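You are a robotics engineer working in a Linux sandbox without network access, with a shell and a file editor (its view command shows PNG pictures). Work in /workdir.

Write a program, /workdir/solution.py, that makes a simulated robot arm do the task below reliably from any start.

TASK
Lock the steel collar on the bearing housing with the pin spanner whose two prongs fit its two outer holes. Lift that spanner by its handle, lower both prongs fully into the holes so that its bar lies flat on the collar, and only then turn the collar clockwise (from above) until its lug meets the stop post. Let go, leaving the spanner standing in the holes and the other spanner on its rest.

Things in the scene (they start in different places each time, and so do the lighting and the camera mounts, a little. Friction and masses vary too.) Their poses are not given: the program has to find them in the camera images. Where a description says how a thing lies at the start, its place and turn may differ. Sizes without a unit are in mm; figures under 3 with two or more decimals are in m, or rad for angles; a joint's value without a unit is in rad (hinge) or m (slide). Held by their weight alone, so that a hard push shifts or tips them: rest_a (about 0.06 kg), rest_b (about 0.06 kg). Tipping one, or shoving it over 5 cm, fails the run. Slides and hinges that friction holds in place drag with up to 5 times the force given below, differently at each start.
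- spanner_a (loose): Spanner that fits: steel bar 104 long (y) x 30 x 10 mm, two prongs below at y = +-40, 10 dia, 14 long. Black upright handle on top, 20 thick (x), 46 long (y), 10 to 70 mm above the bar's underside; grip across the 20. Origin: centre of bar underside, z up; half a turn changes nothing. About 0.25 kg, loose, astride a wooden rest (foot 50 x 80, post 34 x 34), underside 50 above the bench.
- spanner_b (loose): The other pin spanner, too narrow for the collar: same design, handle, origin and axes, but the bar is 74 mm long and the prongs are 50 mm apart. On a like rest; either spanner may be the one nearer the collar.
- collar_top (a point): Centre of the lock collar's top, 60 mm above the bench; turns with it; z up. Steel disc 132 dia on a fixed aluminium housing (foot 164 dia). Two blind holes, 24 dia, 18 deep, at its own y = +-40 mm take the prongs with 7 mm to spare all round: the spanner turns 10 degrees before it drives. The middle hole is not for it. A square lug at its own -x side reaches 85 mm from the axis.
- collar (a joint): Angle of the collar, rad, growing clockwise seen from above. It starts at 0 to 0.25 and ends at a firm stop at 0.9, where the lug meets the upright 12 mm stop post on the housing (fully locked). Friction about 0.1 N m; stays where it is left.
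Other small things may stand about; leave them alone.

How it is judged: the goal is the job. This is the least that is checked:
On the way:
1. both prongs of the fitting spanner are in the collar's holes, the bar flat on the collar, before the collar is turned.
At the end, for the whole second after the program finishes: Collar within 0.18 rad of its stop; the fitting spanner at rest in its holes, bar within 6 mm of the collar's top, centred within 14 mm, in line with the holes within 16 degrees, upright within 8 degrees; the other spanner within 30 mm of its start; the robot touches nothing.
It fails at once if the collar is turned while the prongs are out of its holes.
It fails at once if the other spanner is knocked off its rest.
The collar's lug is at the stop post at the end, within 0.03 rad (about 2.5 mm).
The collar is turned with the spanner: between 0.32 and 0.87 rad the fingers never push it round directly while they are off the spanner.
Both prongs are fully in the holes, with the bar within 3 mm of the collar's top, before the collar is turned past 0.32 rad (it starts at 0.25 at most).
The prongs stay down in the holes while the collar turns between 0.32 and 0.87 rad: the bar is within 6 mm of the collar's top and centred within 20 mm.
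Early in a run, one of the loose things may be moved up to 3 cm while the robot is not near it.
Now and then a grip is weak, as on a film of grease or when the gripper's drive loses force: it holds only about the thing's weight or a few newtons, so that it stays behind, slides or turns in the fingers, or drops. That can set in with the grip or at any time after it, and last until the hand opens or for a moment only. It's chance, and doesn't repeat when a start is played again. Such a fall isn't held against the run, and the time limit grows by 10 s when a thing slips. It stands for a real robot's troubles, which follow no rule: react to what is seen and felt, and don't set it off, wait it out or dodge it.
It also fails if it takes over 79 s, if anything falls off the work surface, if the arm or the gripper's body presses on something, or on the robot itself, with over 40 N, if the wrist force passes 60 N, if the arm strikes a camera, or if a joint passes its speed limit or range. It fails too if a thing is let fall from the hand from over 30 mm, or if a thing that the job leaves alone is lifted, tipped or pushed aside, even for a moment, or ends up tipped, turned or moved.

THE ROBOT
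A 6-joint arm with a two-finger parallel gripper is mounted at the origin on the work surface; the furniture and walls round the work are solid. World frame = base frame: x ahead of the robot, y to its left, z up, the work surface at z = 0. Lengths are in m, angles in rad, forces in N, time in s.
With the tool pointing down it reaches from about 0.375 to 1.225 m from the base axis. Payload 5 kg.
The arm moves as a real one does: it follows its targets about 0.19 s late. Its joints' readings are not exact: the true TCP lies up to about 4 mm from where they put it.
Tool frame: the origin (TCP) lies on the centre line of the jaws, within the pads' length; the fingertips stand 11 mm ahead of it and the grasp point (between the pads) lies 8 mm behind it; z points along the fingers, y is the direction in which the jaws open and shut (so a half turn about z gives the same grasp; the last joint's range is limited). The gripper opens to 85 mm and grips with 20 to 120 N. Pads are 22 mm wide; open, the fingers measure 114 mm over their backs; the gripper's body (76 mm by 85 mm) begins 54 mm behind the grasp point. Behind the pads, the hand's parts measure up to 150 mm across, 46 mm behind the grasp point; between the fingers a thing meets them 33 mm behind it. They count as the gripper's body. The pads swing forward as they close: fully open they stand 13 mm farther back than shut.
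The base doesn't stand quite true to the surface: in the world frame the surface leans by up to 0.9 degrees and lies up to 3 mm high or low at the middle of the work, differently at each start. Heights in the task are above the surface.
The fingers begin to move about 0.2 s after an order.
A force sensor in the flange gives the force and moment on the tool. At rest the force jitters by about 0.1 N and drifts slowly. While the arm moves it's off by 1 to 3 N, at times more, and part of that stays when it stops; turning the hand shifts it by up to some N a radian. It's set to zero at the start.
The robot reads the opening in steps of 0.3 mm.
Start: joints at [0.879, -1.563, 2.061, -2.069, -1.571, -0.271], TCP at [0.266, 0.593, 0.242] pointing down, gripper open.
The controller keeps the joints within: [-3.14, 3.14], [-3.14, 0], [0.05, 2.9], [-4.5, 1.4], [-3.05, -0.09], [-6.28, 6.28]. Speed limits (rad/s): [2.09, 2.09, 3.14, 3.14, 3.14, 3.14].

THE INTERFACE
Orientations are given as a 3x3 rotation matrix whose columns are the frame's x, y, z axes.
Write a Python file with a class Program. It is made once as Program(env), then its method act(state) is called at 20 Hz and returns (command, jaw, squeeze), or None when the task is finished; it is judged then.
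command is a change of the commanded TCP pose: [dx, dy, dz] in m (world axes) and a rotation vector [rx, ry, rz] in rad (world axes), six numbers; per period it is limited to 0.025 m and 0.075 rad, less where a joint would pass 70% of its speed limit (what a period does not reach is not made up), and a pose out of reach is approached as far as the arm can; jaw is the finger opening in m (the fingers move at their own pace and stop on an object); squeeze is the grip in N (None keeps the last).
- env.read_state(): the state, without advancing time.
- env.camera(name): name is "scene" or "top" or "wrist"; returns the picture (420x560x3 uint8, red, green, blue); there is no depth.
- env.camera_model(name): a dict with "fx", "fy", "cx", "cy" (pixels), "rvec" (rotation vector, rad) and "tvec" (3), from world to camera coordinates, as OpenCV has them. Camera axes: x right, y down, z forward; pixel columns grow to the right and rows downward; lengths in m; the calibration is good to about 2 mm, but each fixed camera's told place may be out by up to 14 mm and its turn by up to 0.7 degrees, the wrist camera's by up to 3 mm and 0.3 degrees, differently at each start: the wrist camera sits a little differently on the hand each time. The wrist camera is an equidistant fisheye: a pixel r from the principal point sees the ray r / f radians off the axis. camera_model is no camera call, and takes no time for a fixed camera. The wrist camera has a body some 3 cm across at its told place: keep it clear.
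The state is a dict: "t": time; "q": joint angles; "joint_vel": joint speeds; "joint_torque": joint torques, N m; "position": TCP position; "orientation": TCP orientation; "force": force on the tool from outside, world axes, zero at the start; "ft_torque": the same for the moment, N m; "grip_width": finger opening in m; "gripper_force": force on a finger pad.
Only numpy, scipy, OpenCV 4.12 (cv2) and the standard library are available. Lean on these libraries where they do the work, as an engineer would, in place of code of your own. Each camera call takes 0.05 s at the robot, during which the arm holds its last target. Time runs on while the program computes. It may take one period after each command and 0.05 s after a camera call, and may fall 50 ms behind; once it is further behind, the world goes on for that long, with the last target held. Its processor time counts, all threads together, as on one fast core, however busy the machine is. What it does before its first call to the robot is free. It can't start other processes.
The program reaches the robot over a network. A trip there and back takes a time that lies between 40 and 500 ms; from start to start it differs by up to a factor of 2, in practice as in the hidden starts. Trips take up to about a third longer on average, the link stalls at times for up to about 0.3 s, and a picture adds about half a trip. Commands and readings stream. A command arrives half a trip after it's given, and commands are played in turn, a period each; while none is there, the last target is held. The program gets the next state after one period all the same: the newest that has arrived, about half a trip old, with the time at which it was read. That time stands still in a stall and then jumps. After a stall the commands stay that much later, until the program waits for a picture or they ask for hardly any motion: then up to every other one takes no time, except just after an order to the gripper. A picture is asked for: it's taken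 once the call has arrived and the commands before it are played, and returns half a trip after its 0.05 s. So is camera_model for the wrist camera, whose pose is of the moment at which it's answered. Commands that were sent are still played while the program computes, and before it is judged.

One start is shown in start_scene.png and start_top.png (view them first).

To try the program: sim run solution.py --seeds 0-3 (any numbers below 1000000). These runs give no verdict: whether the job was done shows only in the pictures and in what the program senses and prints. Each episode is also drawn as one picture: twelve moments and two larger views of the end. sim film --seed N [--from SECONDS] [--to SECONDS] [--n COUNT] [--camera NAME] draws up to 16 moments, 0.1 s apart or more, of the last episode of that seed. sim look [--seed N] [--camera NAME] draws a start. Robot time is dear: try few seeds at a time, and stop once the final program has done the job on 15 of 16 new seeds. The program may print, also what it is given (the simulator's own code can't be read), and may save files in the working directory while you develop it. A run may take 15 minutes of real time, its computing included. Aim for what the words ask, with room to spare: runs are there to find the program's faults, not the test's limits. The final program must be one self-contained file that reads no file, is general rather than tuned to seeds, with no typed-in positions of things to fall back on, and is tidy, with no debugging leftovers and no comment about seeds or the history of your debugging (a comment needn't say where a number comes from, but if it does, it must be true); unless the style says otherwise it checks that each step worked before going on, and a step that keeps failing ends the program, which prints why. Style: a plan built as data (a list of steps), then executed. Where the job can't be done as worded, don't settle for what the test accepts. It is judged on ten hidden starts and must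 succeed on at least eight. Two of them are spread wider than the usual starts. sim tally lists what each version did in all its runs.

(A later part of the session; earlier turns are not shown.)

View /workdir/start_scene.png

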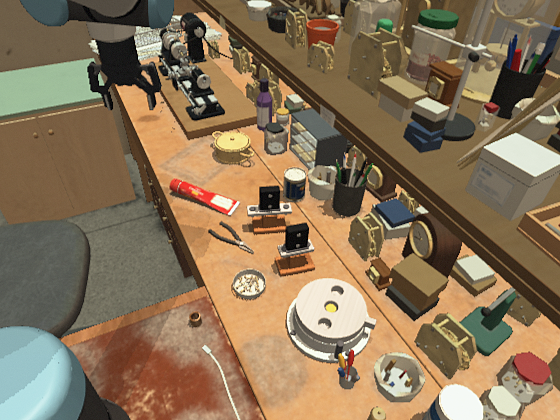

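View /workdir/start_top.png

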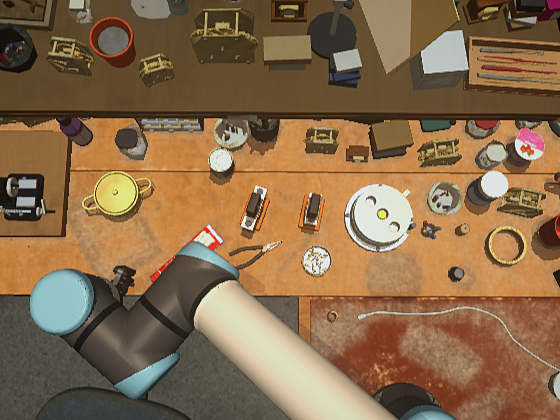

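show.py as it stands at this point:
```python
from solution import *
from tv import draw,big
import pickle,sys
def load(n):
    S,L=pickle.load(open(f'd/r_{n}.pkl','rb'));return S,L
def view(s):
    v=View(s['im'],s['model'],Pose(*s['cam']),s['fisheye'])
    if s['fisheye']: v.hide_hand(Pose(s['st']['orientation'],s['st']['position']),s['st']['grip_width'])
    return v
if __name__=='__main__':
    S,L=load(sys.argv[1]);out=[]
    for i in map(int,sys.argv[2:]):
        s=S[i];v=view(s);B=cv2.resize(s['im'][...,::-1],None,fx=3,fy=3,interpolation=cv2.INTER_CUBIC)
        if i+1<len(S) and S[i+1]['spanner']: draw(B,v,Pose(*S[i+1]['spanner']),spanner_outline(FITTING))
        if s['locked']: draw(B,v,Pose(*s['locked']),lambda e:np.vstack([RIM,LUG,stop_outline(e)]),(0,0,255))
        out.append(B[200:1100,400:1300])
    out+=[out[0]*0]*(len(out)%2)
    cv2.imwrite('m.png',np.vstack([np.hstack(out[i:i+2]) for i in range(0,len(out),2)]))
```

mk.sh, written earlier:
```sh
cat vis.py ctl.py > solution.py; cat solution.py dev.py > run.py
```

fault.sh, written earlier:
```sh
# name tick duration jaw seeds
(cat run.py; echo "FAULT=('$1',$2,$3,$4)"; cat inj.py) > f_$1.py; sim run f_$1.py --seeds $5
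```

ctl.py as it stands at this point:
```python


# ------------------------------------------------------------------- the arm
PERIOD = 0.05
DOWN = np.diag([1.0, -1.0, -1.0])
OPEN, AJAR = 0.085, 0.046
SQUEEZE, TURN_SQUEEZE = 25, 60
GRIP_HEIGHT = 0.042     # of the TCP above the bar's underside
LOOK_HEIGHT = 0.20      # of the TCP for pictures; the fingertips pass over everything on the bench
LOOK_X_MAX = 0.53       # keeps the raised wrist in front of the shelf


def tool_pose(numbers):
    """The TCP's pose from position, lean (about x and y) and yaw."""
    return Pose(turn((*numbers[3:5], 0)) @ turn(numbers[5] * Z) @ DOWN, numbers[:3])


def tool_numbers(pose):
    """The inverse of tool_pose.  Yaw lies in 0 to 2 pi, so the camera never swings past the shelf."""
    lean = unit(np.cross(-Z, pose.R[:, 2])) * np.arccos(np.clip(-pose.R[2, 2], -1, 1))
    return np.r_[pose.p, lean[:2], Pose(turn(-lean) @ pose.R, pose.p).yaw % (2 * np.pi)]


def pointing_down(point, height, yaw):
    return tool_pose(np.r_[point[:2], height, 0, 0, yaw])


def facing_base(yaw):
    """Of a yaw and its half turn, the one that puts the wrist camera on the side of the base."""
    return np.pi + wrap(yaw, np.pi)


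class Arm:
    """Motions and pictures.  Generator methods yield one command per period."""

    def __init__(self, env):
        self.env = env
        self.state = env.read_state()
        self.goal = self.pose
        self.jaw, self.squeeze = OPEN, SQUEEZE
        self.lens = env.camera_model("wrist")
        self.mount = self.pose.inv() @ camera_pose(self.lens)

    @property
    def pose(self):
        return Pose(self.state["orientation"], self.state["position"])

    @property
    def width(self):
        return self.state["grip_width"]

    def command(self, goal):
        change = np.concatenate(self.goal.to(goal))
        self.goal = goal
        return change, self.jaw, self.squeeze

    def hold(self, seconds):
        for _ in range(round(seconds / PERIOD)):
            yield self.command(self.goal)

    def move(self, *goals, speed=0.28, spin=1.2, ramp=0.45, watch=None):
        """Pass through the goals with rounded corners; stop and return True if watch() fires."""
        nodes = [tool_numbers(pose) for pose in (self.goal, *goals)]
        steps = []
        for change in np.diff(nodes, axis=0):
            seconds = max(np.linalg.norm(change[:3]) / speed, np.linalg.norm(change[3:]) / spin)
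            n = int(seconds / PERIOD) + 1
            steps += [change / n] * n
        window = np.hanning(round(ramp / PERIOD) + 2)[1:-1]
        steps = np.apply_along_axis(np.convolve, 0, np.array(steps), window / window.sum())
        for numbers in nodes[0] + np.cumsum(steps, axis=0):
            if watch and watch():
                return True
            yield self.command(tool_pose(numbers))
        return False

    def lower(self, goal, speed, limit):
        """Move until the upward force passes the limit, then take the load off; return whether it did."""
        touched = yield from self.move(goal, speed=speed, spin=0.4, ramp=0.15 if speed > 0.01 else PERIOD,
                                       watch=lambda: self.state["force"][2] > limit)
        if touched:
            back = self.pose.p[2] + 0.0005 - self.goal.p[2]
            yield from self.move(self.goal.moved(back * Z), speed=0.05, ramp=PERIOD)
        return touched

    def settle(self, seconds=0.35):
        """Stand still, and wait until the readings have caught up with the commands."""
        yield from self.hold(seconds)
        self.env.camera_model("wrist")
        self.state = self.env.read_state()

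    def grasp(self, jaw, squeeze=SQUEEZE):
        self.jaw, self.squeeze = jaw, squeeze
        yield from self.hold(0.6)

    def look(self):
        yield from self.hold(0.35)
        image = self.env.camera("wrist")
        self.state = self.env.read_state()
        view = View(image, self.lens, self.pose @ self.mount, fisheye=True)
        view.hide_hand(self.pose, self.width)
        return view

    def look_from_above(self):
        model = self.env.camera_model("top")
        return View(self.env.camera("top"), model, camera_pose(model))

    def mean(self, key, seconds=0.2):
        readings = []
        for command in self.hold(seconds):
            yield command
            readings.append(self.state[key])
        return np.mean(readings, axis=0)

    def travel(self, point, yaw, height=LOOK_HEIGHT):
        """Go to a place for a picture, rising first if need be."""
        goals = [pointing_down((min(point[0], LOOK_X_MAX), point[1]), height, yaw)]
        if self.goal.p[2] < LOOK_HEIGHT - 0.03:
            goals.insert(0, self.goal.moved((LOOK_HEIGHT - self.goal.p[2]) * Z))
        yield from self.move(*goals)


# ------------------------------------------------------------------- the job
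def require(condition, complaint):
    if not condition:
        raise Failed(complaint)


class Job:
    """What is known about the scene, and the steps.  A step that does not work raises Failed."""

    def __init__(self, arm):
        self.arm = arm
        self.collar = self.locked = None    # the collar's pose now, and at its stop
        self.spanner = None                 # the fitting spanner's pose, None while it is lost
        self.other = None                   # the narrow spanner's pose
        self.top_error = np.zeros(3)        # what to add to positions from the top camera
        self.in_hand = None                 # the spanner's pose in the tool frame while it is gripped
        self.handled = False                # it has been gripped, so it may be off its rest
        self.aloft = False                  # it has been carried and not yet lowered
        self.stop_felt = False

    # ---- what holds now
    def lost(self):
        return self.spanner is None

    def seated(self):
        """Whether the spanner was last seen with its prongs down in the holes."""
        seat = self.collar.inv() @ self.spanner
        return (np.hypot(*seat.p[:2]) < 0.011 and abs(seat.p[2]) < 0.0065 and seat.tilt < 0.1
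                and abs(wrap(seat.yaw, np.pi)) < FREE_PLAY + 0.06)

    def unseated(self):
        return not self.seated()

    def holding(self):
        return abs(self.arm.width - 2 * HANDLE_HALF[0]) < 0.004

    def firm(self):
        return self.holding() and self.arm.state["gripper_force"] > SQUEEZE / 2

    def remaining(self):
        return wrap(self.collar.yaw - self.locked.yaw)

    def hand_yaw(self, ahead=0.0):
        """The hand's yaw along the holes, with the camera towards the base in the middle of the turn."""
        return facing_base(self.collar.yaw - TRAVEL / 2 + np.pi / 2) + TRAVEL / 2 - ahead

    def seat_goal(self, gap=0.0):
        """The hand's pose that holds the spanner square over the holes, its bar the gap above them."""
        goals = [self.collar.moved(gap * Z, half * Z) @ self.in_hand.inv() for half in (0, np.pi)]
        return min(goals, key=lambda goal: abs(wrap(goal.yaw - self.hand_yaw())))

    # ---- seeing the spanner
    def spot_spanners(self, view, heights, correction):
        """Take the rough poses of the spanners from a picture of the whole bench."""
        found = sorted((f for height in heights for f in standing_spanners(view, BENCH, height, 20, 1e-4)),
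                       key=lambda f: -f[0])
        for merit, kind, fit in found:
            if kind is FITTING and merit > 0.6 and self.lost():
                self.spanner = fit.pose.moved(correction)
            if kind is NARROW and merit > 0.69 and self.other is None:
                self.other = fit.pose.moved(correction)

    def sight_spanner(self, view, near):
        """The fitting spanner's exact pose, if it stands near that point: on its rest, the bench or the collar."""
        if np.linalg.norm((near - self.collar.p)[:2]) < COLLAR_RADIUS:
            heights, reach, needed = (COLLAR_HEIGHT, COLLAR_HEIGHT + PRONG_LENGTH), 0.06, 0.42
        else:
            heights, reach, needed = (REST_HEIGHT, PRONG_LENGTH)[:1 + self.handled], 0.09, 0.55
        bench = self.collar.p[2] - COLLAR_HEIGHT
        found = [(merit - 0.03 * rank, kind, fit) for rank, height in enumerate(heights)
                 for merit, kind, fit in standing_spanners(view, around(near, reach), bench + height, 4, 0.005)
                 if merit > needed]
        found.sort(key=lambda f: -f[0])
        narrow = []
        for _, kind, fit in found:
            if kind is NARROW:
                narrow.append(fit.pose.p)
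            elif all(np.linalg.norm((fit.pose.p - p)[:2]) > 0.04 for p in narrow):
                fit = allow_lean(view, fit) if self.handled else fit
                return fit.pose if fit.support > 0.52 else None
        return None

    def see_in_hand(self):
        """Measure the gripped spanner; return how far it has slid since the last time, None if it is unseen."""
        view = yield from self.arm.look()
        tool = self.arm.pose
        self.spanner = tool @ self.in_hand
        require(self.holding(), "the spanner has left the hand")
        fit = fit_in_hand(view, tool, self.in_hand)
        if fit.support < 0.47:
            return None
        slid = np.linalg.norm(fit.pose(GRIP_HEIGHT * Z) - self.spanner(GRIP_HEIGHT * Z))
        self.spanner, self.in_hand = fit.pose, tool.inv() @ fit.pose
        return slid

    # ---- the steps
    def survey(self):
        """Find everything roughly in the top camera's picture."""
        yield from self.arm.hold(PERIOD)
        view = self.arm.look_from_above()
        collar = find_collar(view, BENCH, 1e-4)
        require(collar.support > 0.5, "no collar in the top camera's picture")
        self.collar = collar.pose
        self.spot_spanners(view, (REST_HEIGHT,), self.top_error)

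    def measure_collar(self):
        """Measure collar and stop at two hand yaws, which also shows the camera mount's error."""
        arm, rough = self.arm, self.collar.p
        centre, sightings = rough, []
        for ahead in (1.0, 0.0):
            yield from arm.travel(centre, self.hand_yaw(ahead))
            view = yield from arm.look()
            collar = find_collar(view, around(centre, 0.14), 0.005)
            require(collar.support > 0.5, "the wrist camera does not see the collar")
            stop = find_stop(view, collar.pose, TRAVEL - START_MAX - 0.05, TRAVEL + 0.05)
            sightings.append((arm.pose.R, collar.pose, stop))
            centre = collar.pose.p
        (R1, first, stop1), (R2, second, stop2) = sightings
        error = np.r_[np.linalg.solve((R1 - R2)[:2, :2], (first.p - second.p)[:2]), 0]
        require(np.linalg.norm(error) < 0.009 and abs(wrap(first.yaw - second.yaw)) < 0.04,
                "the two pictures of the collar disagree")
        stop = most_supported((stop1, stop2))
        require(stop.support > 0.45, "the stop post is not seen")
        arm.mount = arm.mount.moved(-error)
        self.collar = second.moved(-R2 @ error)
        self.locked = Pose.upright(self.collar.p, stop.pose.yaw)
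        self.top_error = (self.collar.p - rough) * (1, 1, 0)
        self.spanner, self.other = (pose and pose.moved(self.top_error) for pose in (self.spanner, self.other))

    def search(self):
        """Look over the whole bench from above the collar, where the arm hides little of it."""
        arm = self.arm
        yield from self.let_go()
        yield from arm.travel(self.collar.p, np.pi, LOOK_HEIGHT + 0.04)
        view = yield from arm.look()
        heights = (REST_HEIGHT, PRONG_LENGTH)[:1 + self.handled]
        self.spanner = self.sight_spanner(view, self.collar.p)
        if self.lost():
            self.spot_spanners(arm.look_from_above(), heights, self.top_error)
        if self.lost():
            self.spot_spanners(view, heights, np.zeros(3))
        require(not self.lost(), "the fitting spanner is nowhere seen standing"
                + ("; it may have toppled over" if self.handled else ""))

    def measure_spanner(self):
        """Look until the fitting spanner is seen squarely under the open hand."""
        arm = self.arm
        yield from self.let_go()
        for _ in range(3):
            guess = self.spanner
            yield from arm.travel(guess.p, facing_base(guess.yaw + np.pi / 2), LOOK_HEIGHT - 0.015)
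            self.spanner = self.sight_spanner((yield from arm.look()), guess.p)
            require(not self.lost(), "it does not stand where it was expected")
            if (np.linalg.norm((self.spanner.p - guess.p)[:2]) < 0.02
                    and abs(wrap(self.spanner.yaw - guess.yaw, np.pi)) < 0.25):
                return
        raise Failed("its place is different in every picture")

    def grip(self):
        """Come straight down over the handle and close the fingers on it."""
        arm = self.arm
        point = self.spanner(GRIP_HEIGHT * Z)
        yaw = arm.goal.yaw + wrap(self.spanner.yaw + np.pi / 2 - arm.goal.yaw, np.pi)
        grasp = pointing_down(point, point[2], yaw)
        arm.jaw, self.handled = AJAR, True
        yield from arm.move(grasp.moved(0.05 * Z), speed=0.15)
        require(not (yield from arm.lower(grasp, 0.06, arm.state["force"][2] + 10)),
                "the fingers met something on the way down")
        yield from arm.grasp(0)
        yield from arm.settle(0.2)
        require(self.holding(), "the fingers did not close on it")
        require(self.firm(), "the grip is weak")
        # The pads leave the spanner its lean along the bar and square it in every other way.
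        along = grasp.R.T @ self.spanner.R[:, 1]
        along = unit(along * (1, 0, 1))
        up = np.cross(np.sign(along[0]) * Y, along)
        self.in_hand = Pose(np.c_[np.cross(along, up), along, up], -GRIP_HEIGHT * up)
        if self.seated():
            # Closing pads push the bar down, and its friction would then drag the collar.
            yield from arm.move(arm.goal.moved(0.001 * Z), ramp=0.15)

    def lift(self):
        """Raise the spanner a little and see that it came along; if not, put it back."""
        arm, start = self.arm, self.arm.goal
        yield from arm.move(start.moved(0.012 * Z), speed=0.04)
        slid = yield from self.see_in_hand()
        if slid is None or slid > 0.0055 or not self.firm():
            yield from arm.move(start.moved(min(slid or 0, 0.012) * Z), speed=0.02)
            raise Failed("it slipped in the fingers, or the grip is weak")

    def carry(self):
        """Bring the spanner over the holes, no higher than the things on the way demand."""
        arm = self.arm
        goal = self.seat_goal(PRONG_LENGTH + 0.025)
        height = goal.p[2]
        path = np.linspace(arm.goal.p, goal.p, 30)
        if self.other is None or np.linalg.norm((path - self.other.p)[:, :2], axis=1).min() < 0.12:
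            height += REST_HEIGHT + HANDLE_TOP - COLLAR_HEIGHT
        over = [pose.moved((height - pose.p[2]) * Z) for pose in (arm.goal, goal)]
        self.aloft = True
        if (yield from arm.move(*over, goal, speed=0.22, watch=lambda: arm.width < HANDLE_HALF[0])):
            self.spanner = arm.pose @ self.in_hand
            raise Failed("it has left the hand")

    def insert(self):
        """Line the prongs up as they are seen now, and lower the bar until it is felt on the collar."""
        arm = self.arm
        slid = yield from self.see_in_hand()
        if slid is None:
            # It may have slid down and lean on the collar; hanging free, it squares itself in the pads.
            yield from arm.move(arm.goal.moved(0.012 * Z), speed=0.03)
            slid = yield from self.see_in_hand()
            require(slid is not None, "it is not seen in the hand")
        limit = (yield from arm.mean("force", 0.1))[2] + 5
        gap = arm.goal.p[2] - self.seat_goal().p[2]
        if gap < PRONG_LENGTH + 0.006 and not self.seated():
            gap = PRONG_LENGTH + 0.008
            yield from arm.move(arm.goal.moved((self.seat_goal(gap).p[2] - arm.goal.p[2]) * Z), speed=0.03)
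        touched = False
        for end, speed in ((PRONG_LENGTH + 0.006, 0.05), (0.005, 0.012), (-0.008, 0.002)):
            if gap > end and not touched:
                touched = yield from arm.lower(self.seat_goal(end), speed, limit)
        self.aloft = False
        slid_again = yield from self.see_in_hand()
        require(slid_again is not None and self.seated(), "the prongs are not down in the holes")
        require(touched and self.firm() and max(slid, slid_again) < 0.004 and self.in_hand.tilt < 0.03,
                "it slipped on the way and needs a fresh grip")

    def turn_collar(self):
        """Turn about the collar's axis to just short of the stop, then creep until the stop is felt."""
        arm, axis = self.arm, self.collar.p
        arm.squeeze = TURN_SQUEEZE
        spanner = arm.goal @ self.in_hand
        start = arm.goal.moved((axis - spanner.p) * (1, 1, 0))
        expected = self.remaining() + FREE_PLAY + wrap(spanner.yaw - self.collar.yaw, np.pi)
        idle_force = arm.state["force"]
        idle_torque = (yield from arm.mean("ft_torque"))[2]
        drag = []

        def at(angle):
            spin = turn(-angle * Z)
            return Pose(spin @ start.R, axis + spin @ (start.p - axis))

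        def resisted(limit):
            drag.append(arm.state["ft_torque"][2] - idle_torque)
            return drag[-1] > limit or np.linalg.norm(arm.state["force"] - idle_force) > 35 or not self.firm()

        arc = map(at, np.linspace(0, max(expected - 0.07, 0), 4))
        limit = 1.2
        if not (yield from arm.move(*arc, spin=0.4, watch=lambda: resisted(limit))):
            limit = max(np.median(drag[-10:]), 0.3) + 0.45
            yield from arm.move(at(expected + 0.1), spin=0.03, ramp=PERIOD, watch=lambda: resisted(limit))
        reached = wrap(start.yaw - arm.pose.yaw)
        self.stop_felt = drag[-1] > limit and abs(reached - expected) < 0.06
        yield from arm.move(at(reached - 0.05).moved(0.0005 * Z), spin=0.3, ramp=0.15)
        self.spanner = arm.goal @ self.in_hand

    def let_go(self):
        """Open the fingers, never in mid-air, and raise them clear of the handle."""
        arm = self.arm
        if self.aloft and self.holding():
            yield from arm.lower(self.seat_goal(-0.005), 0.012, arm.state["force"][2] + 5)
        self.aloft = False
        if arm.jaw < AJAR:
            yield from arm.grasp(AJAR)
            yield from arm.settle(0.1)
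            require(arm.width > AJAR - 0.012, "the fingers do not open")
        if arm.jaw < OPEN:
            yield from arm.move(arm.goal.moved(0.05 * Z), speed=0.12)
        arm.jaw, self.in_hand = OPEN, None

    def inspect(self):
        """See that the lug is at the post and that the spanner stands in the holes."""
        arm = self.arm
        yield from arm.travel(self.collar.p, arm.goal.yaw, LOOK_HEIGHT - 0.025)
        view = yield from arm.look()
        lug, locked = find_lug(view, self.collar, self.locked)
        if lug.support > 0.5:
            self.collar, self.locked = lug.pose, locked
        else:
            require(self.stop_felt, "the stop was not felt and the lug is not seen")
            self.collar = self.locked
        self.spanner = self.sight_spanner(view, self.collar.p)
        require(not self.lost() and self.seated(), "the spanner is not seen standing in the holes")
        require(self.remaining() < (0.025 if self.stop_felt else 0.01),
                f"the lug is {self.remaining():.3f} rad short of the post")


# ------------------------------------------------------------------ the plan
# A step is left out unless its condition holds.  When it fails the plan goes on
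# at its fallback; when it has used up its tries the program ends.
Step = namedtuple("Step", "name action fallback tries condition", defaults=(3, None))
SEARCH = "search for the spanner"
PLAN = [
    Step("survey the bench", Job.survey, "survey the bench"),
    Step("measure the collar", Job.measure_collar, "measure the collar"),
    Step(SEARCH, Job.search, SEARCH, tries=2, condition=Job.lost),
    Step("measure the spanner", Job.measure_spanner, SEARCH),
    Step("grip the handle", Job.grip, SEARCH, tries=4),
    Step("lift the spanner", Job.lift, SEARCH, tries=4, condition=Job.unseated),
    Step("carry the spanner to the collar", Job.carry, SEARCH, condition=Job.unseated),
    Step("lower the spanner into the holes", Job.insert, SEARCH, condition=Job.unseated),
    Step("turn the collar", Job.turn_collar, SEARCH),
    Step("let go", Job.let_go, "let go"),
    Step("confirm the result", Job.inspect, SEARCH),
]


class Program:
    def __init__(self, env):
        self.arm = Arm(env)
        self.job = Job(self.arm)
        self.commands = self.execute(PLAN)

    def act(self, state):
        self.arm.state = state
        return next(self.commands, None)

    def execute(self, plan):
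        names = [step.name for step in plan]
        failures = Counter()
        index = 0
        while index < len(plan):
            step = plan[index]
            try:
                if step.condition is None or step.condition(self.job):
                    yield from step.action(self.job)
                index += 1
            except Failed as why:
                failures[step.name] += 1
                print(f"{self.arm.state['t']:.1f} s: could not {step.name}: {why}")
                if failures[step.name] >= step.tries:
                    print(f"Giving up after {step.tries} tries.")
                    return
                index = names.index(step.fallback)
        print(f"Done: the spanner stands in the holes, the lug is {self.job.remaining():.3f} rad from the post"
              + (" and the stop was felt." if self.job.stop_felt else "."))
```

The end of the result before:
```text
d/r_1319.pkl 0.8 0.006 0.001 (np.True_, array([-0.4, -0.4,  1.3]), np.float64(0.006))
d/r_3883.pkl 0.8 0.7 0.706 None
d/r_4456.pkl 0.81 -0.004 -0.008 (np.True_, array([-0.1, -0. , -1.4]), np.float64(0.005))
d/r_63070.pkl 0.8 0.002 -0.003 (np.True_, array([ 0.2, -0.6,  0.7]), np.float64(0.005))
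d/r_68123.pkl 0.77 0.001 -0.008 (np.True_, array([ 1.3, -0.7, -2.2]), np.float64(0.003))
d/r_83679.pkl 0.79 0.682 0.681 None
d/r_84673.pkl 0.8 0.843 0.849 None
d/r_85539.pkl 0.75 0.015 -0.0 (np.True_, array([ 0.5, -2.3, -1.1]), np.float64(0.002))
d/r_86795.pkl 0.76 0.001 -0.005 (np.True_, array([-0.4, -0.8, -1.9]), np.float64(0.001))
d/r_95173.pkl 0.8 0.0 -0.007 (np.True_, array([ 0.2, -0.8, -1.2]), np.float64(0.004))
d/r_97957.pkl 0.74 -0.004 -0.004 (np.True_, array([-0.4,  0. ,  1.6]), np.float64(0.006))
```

```bash
cd /workdir; python3 -c "
from show import *
import glob
for f in sorted(glob.glob('d/r_*')):
    S,L=pickle.load(open(f,'rb'));H=[s for s in S if s['in_hand']]
    if len(H)<3 or f[4:-4] in ('3883','83679','84673'): continue
    t0,t1=H[-2]['st']['t'],H[-1]['st']['t'];F=np.array([(s['t'],s['force'][2],s['position'][2]) for s,_,_ in L if t0<=s['t']<=t1]);b=F[:3,1].mean()
    pre=F[F[:,2]>F[:,2].min()+.001];pre=pre[pre[:,0]<t1-1.2]
    print(f,(pre[:,1]-b).min().round(1),(pre[:,1]-b).max().round(1),(F[:,1]-b).max().round(1),(F[-1,1]-b).round(1))
"
python3 - <<'E'
s=open('ctl.py').read()
a=s.index('    def insert(self)');b=s.index('    def turn_collar')
s=s[:a]+'''    def gap(self):
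        return self.arm.goal.p[2] - self.seat_goal().p[2]

    def lower_prongs(self):
        """Lower the spanner, slower and slower, into the holes; return whether it met something."""
        arm = self.arm
        free = (yield from arm.mean("force", 0.1))[2]
        if self.gap() < PRONG_LENGTH + 0.007 and self.unseated():
            yield from arm.move(arm.goal.moved((PRONG_LENGTH + 0.008 - self.gap()) * Z), speed=0.03)
        for end, speed, force in ((PRONG_LENGTH + 0.006, 0.05, 8), (0.005, 0.012, 6), (-0.008, 0.002, 5)):
            if self.gap() > end and (yield from arm.lower(self.seat_goal(end), speed, free + force)):
                return True
        return False

    def insert(self):
        """Line the prongs up as they are seen now, and lower the bar until it is felt on the collar."""
        arm = self.arm
        slides = [(yield from self.see_in_hand())]
        if slides[-1] is None:
            # It may have slid down and lean on the collar; hanging free, it squares itself in the pads.
            yield from arm.move(arm.goal.moved(0.012 * Z), speed=0.03)
            slides = [(yield from self.see_in_hand())]
        for _ in range(2):
            require(slides[-1] is not None, "it is not seen in the hand")
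            touched = yield from self.lower_prongs()
            slides.append((yield from self.see_in_hand()))
            if slides[-1] is not None and self.seated():
                break
        else:
            raise Failed("the prongs are not down in the holes")
        self.aloft = False
        require(touched and self.gap() < 0.005, "the bar was not felt to come down on the collar")
        require(self.firm() and max(slides) < 0.004 and self.in_hand.tilt < 0.03,
                "it slipped on the way and needs a fresh grip")

'''+s[b:]
g='''    def gap(self):
        return self.arm.goal.p[2] - self.seat_goal().p[2]

'''
s=s.replace(g,'').replace("    # ---- seeing the spanner",g.replace("        return",'        """The height of the gripped spanner\'s bar above the collar."""\n        return')+"    # ---- seeing the spanner")
open('ctl.py','w').write(s)
E
sh mk.sh; sh fault.sh carry 20 8 0.03 9;  sh fault.sh carry 18 2 0.0205 5; sh fault.sh lower 20 3 0.0215 3
```

```text
d/r_1319.pkl -0.6 1.0 19.4 19.4
d/r_4456.pkl -0.5 1.5 21.5 21.5
d/r_63070.pkl -1.2 0.9 16.9 7.4
d/r_85539.pkl -0.4 1.2 22.1 22.1
d/r_86795.pkl -0.3 1.3 16.0 6.6
d/r_95173.pkl -0.5 1.5 9.7 9.7
d/r_97957.pkl -0.4 1.3 16.2 11.1
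seed 9: ran (35.33 s, 6.05 s of it while the program computed)
  peaks (forces smoothed over 0.04 s; joint_speed as a share of its limit): {'wrist_N': 45.53, 'joint_speed': 0.4}
  printed:
      0.2 survey the bench 
      0.3 measure the collar [0.4878 0.0414 0.0603] yaw 1.99 rem 0.700
      7.5 measure the spanner seat [164.8356 -22.567   -8.7471] yaw 0.057 tilt 0.002 world [0.4408 0.2009 0.0516]
      9.6 grip the handle 
          inhand 0.79 [-0.0001  0.0003  0.    ] [-0.0001  0.0001  0.0001]
      12.6 lift the spanner 
    INJECT 15.5
      14.3 carry the spanner to the collar 
          inhand 0.35 [0.0023 0.0014 0.0033] [0.0001 0.0567 0.0057]
          inhand 0.37 [-0.0166  0.0024  0.0097] [ 0.0018 -0.3977  0.0048]
      16.0 lower the spanner into the holes seat [ 0.176   0.2131 50.7453] yaw -0.000 tilt 0.001 world [0.4876 0.0414 0.1111]
    19.2 s: could not lower the spanner into the holes: it is not seen in the hand
      19.2 measure the spanner 
    24.9 s: could not measure the spanner: it does not stand where it was expected
      24.9 search for the spanner 
    26.8 s: could not search for the spanner: the fitting spanner is nowhere seen standing; it may have toppled over
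      26.8 search for the spanner 
    31.1 s: could not search for the spanner: the fitting spanner is nowhere seen standing; it may have toppled over
    Giving up after 2 tries.
    log /workdir/d/r_3883.pkl
seed 9 drawn, picture: /workdir/pics/film_20_9.png
1 run
seed 5: ran (30.48 s, 5.97 s of it while the program computed)
  peaks (forces smoothed over 0.04 s; joint_speed as a share of its limit): {'wrist_N': 4.13, 'joint_speed': 0.45}
  printed:
      0.2 survey the bench 
      0.2 measure the collar [0.4221 0.0321 0.0574] yaw 1.83 rem 0.824
      7.1 measure the spanner seat [ 241.6396 -197.8202  -11.2319] yaw -0.980 tilt 0.005 world [0.5524 0.3159 0.0462]
      9.6 grip the handle 
          inhand 0.84 [ 0.0002 -0.0001 -0.    ] [ 0.001  -0.0002  0.0017]
      12.7 lift the spanner 
    INJECT 15.3667
      14.3 carry the spanner to the collar 
    16.1 s: could not carry the spanner to the collar: it has left the hand
      16.1 measure the spanner 
    19.8 s: could not measure the spanner: it does not stand where it was expected
      19.8 search for the spanner 
    22.1 s: could not search for the spanner: the fitting spanner is nowhere seen standing; it may have toppled over
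      22.1 search for the spanner 
    26.2 s: could not search for the spanner: the fitting spanner is nowhere seen standing; it may have toppled over
    Giving up after 2 tries.
    log /workdir/d/r_95173.pkl
seed 5 drawn, picture: /workdir/pics/film_21_5.png
1 run
seed 3: stopped at 18.66 s: the force at the wrist passed 60 N (18.66 s, 1.38 s of it while the program computed)
  peaks (forces smoothed over 0.04 s; joint_speed as a share of its limit): {'wrist_N': 60.07, 'joint_speed': 0.45}
  printed:
      0.1 survey the bench 
      0.2 measure the collar [0.4873 0.1031 0.0583] yaw 1.83 rem 0.654
      6.6 measure the spanner seat [239.4915 -53.7851 -11.1984] yaw -0.842 tilt 0.003 world [0.4782 0.3484 0.0471]
      8.8 grip the handle 
          inhand 0.79 [ 0.0002  0.0006 -0.    ] [ 0.0008 -0.0001  0.0008]
      11.9 lift the spanner 
      13.4 carry the spanner to the collar 
          inhand 0.61 [ 0.  0. -0.] [ 0.0007 -0.0001  0.0016]
    INJECT 17.575
      15.9 lower the spanner into the holes seat [ 0.1147  0.1675 38.9151] yaw -0.002 tilt 0.001 world [0.4871 0.1032 0.0972]
seed 3 drawn, picture: /workdir/pics/film_22_3.png
1 run
```

```bash
cd /workdir; python3 - <<'E'
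s=open('ctl.py').read()
def rep(a,b):
    global s
    assert a in s,a
    s=s.replace(a,b)
a=s.index('    def lower(self');b=s.index('    def settle')
s=s[:a]+'''    def lower(self, distance, speed, limit):
        """Go down until the upward force passes the limit, then take the load off; return whether it did.

        The command never runs more than LEAD ahead of the readings, so that the
        force stays bounded however late they come.
        """
        end = self.goal.p[2] - distance
        for _ in range(round((2 + distance / 0.001) / PERIOD)):
            if self.state["force"][2] > limit:
                yield from self.move(self.goal.moved((self.pose.p[2] + 0.0005 - self.goal.p[2]) * Z), ramp=0.1)
                return True
            if self.goal.p[2] < end + 1e-6:
                break
            height = max(end, self.goal.p[2] - speed * PERIOD, self.pose.p[2] - LEAD)
            yield self.command(self.goal.moved(min(0, height - self.goal.p[2]) * Z))
        return False

'''+s[b:]
rep("LOOK_X_MAX = 0.53 ","LEAD = 0.0027           # at the arm's stiffness, about 40 N\nLOOK_X_MAX = 0.53 ")
rep('''        require(not (yield from arm.lower(grasp, 0.06, arm.state["force"][2] + 10)),
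                "the fingers met something on the way down")
''','''        limit = arm.state["force"][2] + 10
        bumped = yield from arm.move(grasp, speed=0.06, ramp=0.3, watch=lambda: arm.state["force"][2] > limit)
        require(not bumped, "the fingers met something on the way down")
''')
rep('''        arm, start = self.arm, self.arm.goal
        yield from arm.move(start.moved(0.012 * Z), speed=0.04)
''','''        arm, rise = self.arm, 0.012
        yield from arm.move(arm.goal.moved(rise * Z), speed=0.04)
''')
rep('''arm.move(start.moved(min(slid or 0, 0.012) * Z), speed=0.02)''','''arm.lower(max(rise - (slid or 0), 0), 0.008, arm.state["force"][2] + 5)''')
a=s.index('    def lower_prongs');b=s.index('    def insert')
s=s[:a]+'''    def lower_prongs(self):
        """Square the spanner over the holes and lower it, at last very slowly; return whether it met something."""
        arm = self.arm
        if self.unseated():
            gap = max(self.gap(), PRONG_LENGTH + 0.006)
            yield from arm.move(arm.goal.moved((gap - self.gap()) * Z), self.seat_goal(gap),
                                speed=0.03, spin=0.4, ramp=0.2)
        limit = (yield from arm.mean("force", 0.1))[2] + 5
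        for end, speed in ((0.004, 0.008), (-0.008, 0.002)):
            if self.gap() > end and (yield from arm.lower(self.gap() - end, speed, limit)):
                return True
        return False

'''+s[b:]
rep("arm.lower(self.seat_goal(-0.005), 0.012, arm","arm.lower(max(self.gap(), 0), 0.008, arm")
rep("PRONG_LENGTH + 0.025","PRONG_LENGTH + 0.022")
open('ctl.py','w').write(s)
E
sh mk.sh;python3 -c "
from show import *
out=[]
for n,i in ((3883,5),(3883,6),(3883,7),(95173,5)):
    S,L=load(n);s=S[i];print(s['st']['t'],s['st']['grip_width'],s['st']['position']);out.append(cv2.resize(s['im'][...,::-1],None,fx=1.6,fy=1.6,interpolation=cv2.INTER_CUBIC))
cv2.imwrite('m.png',np.vstack([np.hstack(out[:2]),np.hstack(out[2:])]))
S,L=load(83679)
print([(round(s['t'],2),round(s['gripper_force'],1)) for s,_,_ in L[::2] if 12<s['t']<16])
"; sh fault.sh lower 20 3 0.0215 3
```

View /workdir/m.png

```text
17.025 0.021082 [0.4878 0.0412 0.1413]
19.2167 0.021082 [0.4876 0.0411 0.1531]
24.8667 0.08509 [0.4876 0.0414 0.185 ]
19.7917 0.08509 [0.4929 0.1853 0.185 ]
[(12.07, 0.0), (12.18, 0.0), (12.28, 0.0), (12.38, 0.0), (12.48, 0.0), (12.57, 0.0), (13.12, 6.5), (13.22, 6.5), (13.32, 6.5), (13.43, 6.5), (13.53, 6.5), (13.62, 6.4), (13.72, 6.3), (13.81, 6.3), (13.93, 5.8), (14.03, 5.2), (15.15, 6.4), (15.25, 6.4), (15.35, 6.4), (15.45, 6.4), (15.54, 6.5), (15.65, 6.5), (15.74, 6.5), (15.84, 6.6), (15.95, 6.6)]
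seed 3: ran (39.76 s, 2.17 s of it while the program computed)
  peaks (forces smoothed over 0.04 s; joint_speed as a share of its limit): {'wrist_N': 33.59, 'joint_speed': 0.45}
  printed:
      0.1 survey the bench 
      0.2 measure the collar [0.4873 0.1031 0.0582] yaw 1.83 rem 0.660
      6.6 measure the spanner seat [239.7386 -53.6694 -11.0545] yaw -0.843 tilt 0.002 world [0.4782 0.3486 0.0472]
      8.8 grip the handle 
          inhand 0.79 [ 0.0001  0.0006 -0.0001] [ 0.0007 -0.      0.0017]
      12.1 lift the spanner 
      13.6 carry the spanner to the collar 
          inhand 0.61 [-0.  0. -0.] [ 0.0006 -0.      0.002 ]
    INJECT 17.7667
          inhand 0.62 [ 0.0011 -0.0002  0.0325] [ 0.0008 -0.0273  0.0081]
      16.1 lower the spanner into the holes seat [-0.1248  1.3647  1.08  ] yaw -0.008 tilt 0.027 world [0.486  0.1027 0.0593]
    19.4 s: could not lower the spanner into the holes: it slipped on the way and needs a fresh grip
      19.4 measure the spanner seat [-0.392   1.5704 -0.3823] yaw -0.016 tilt 0.004 world [0.4858 0.1024 0.0578]
      22.9 grip the handle 
      26.0 turn the collar felt False maxT 0.33
      34.7 let go 
      36.5 confirm the result seat [-0.0888 -0.9805 -1.5245] yaw -0.182 tilt 0.001 world [0.4877 0.1031 0.0576]
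    Done: the spanner stands in the holes, the lug is -0.004 rad from the post.
    log /workdir/d/r_86795.pkl
seed 3 drawn, picture: /workdir/pics/film_23_3.png
1 run
```

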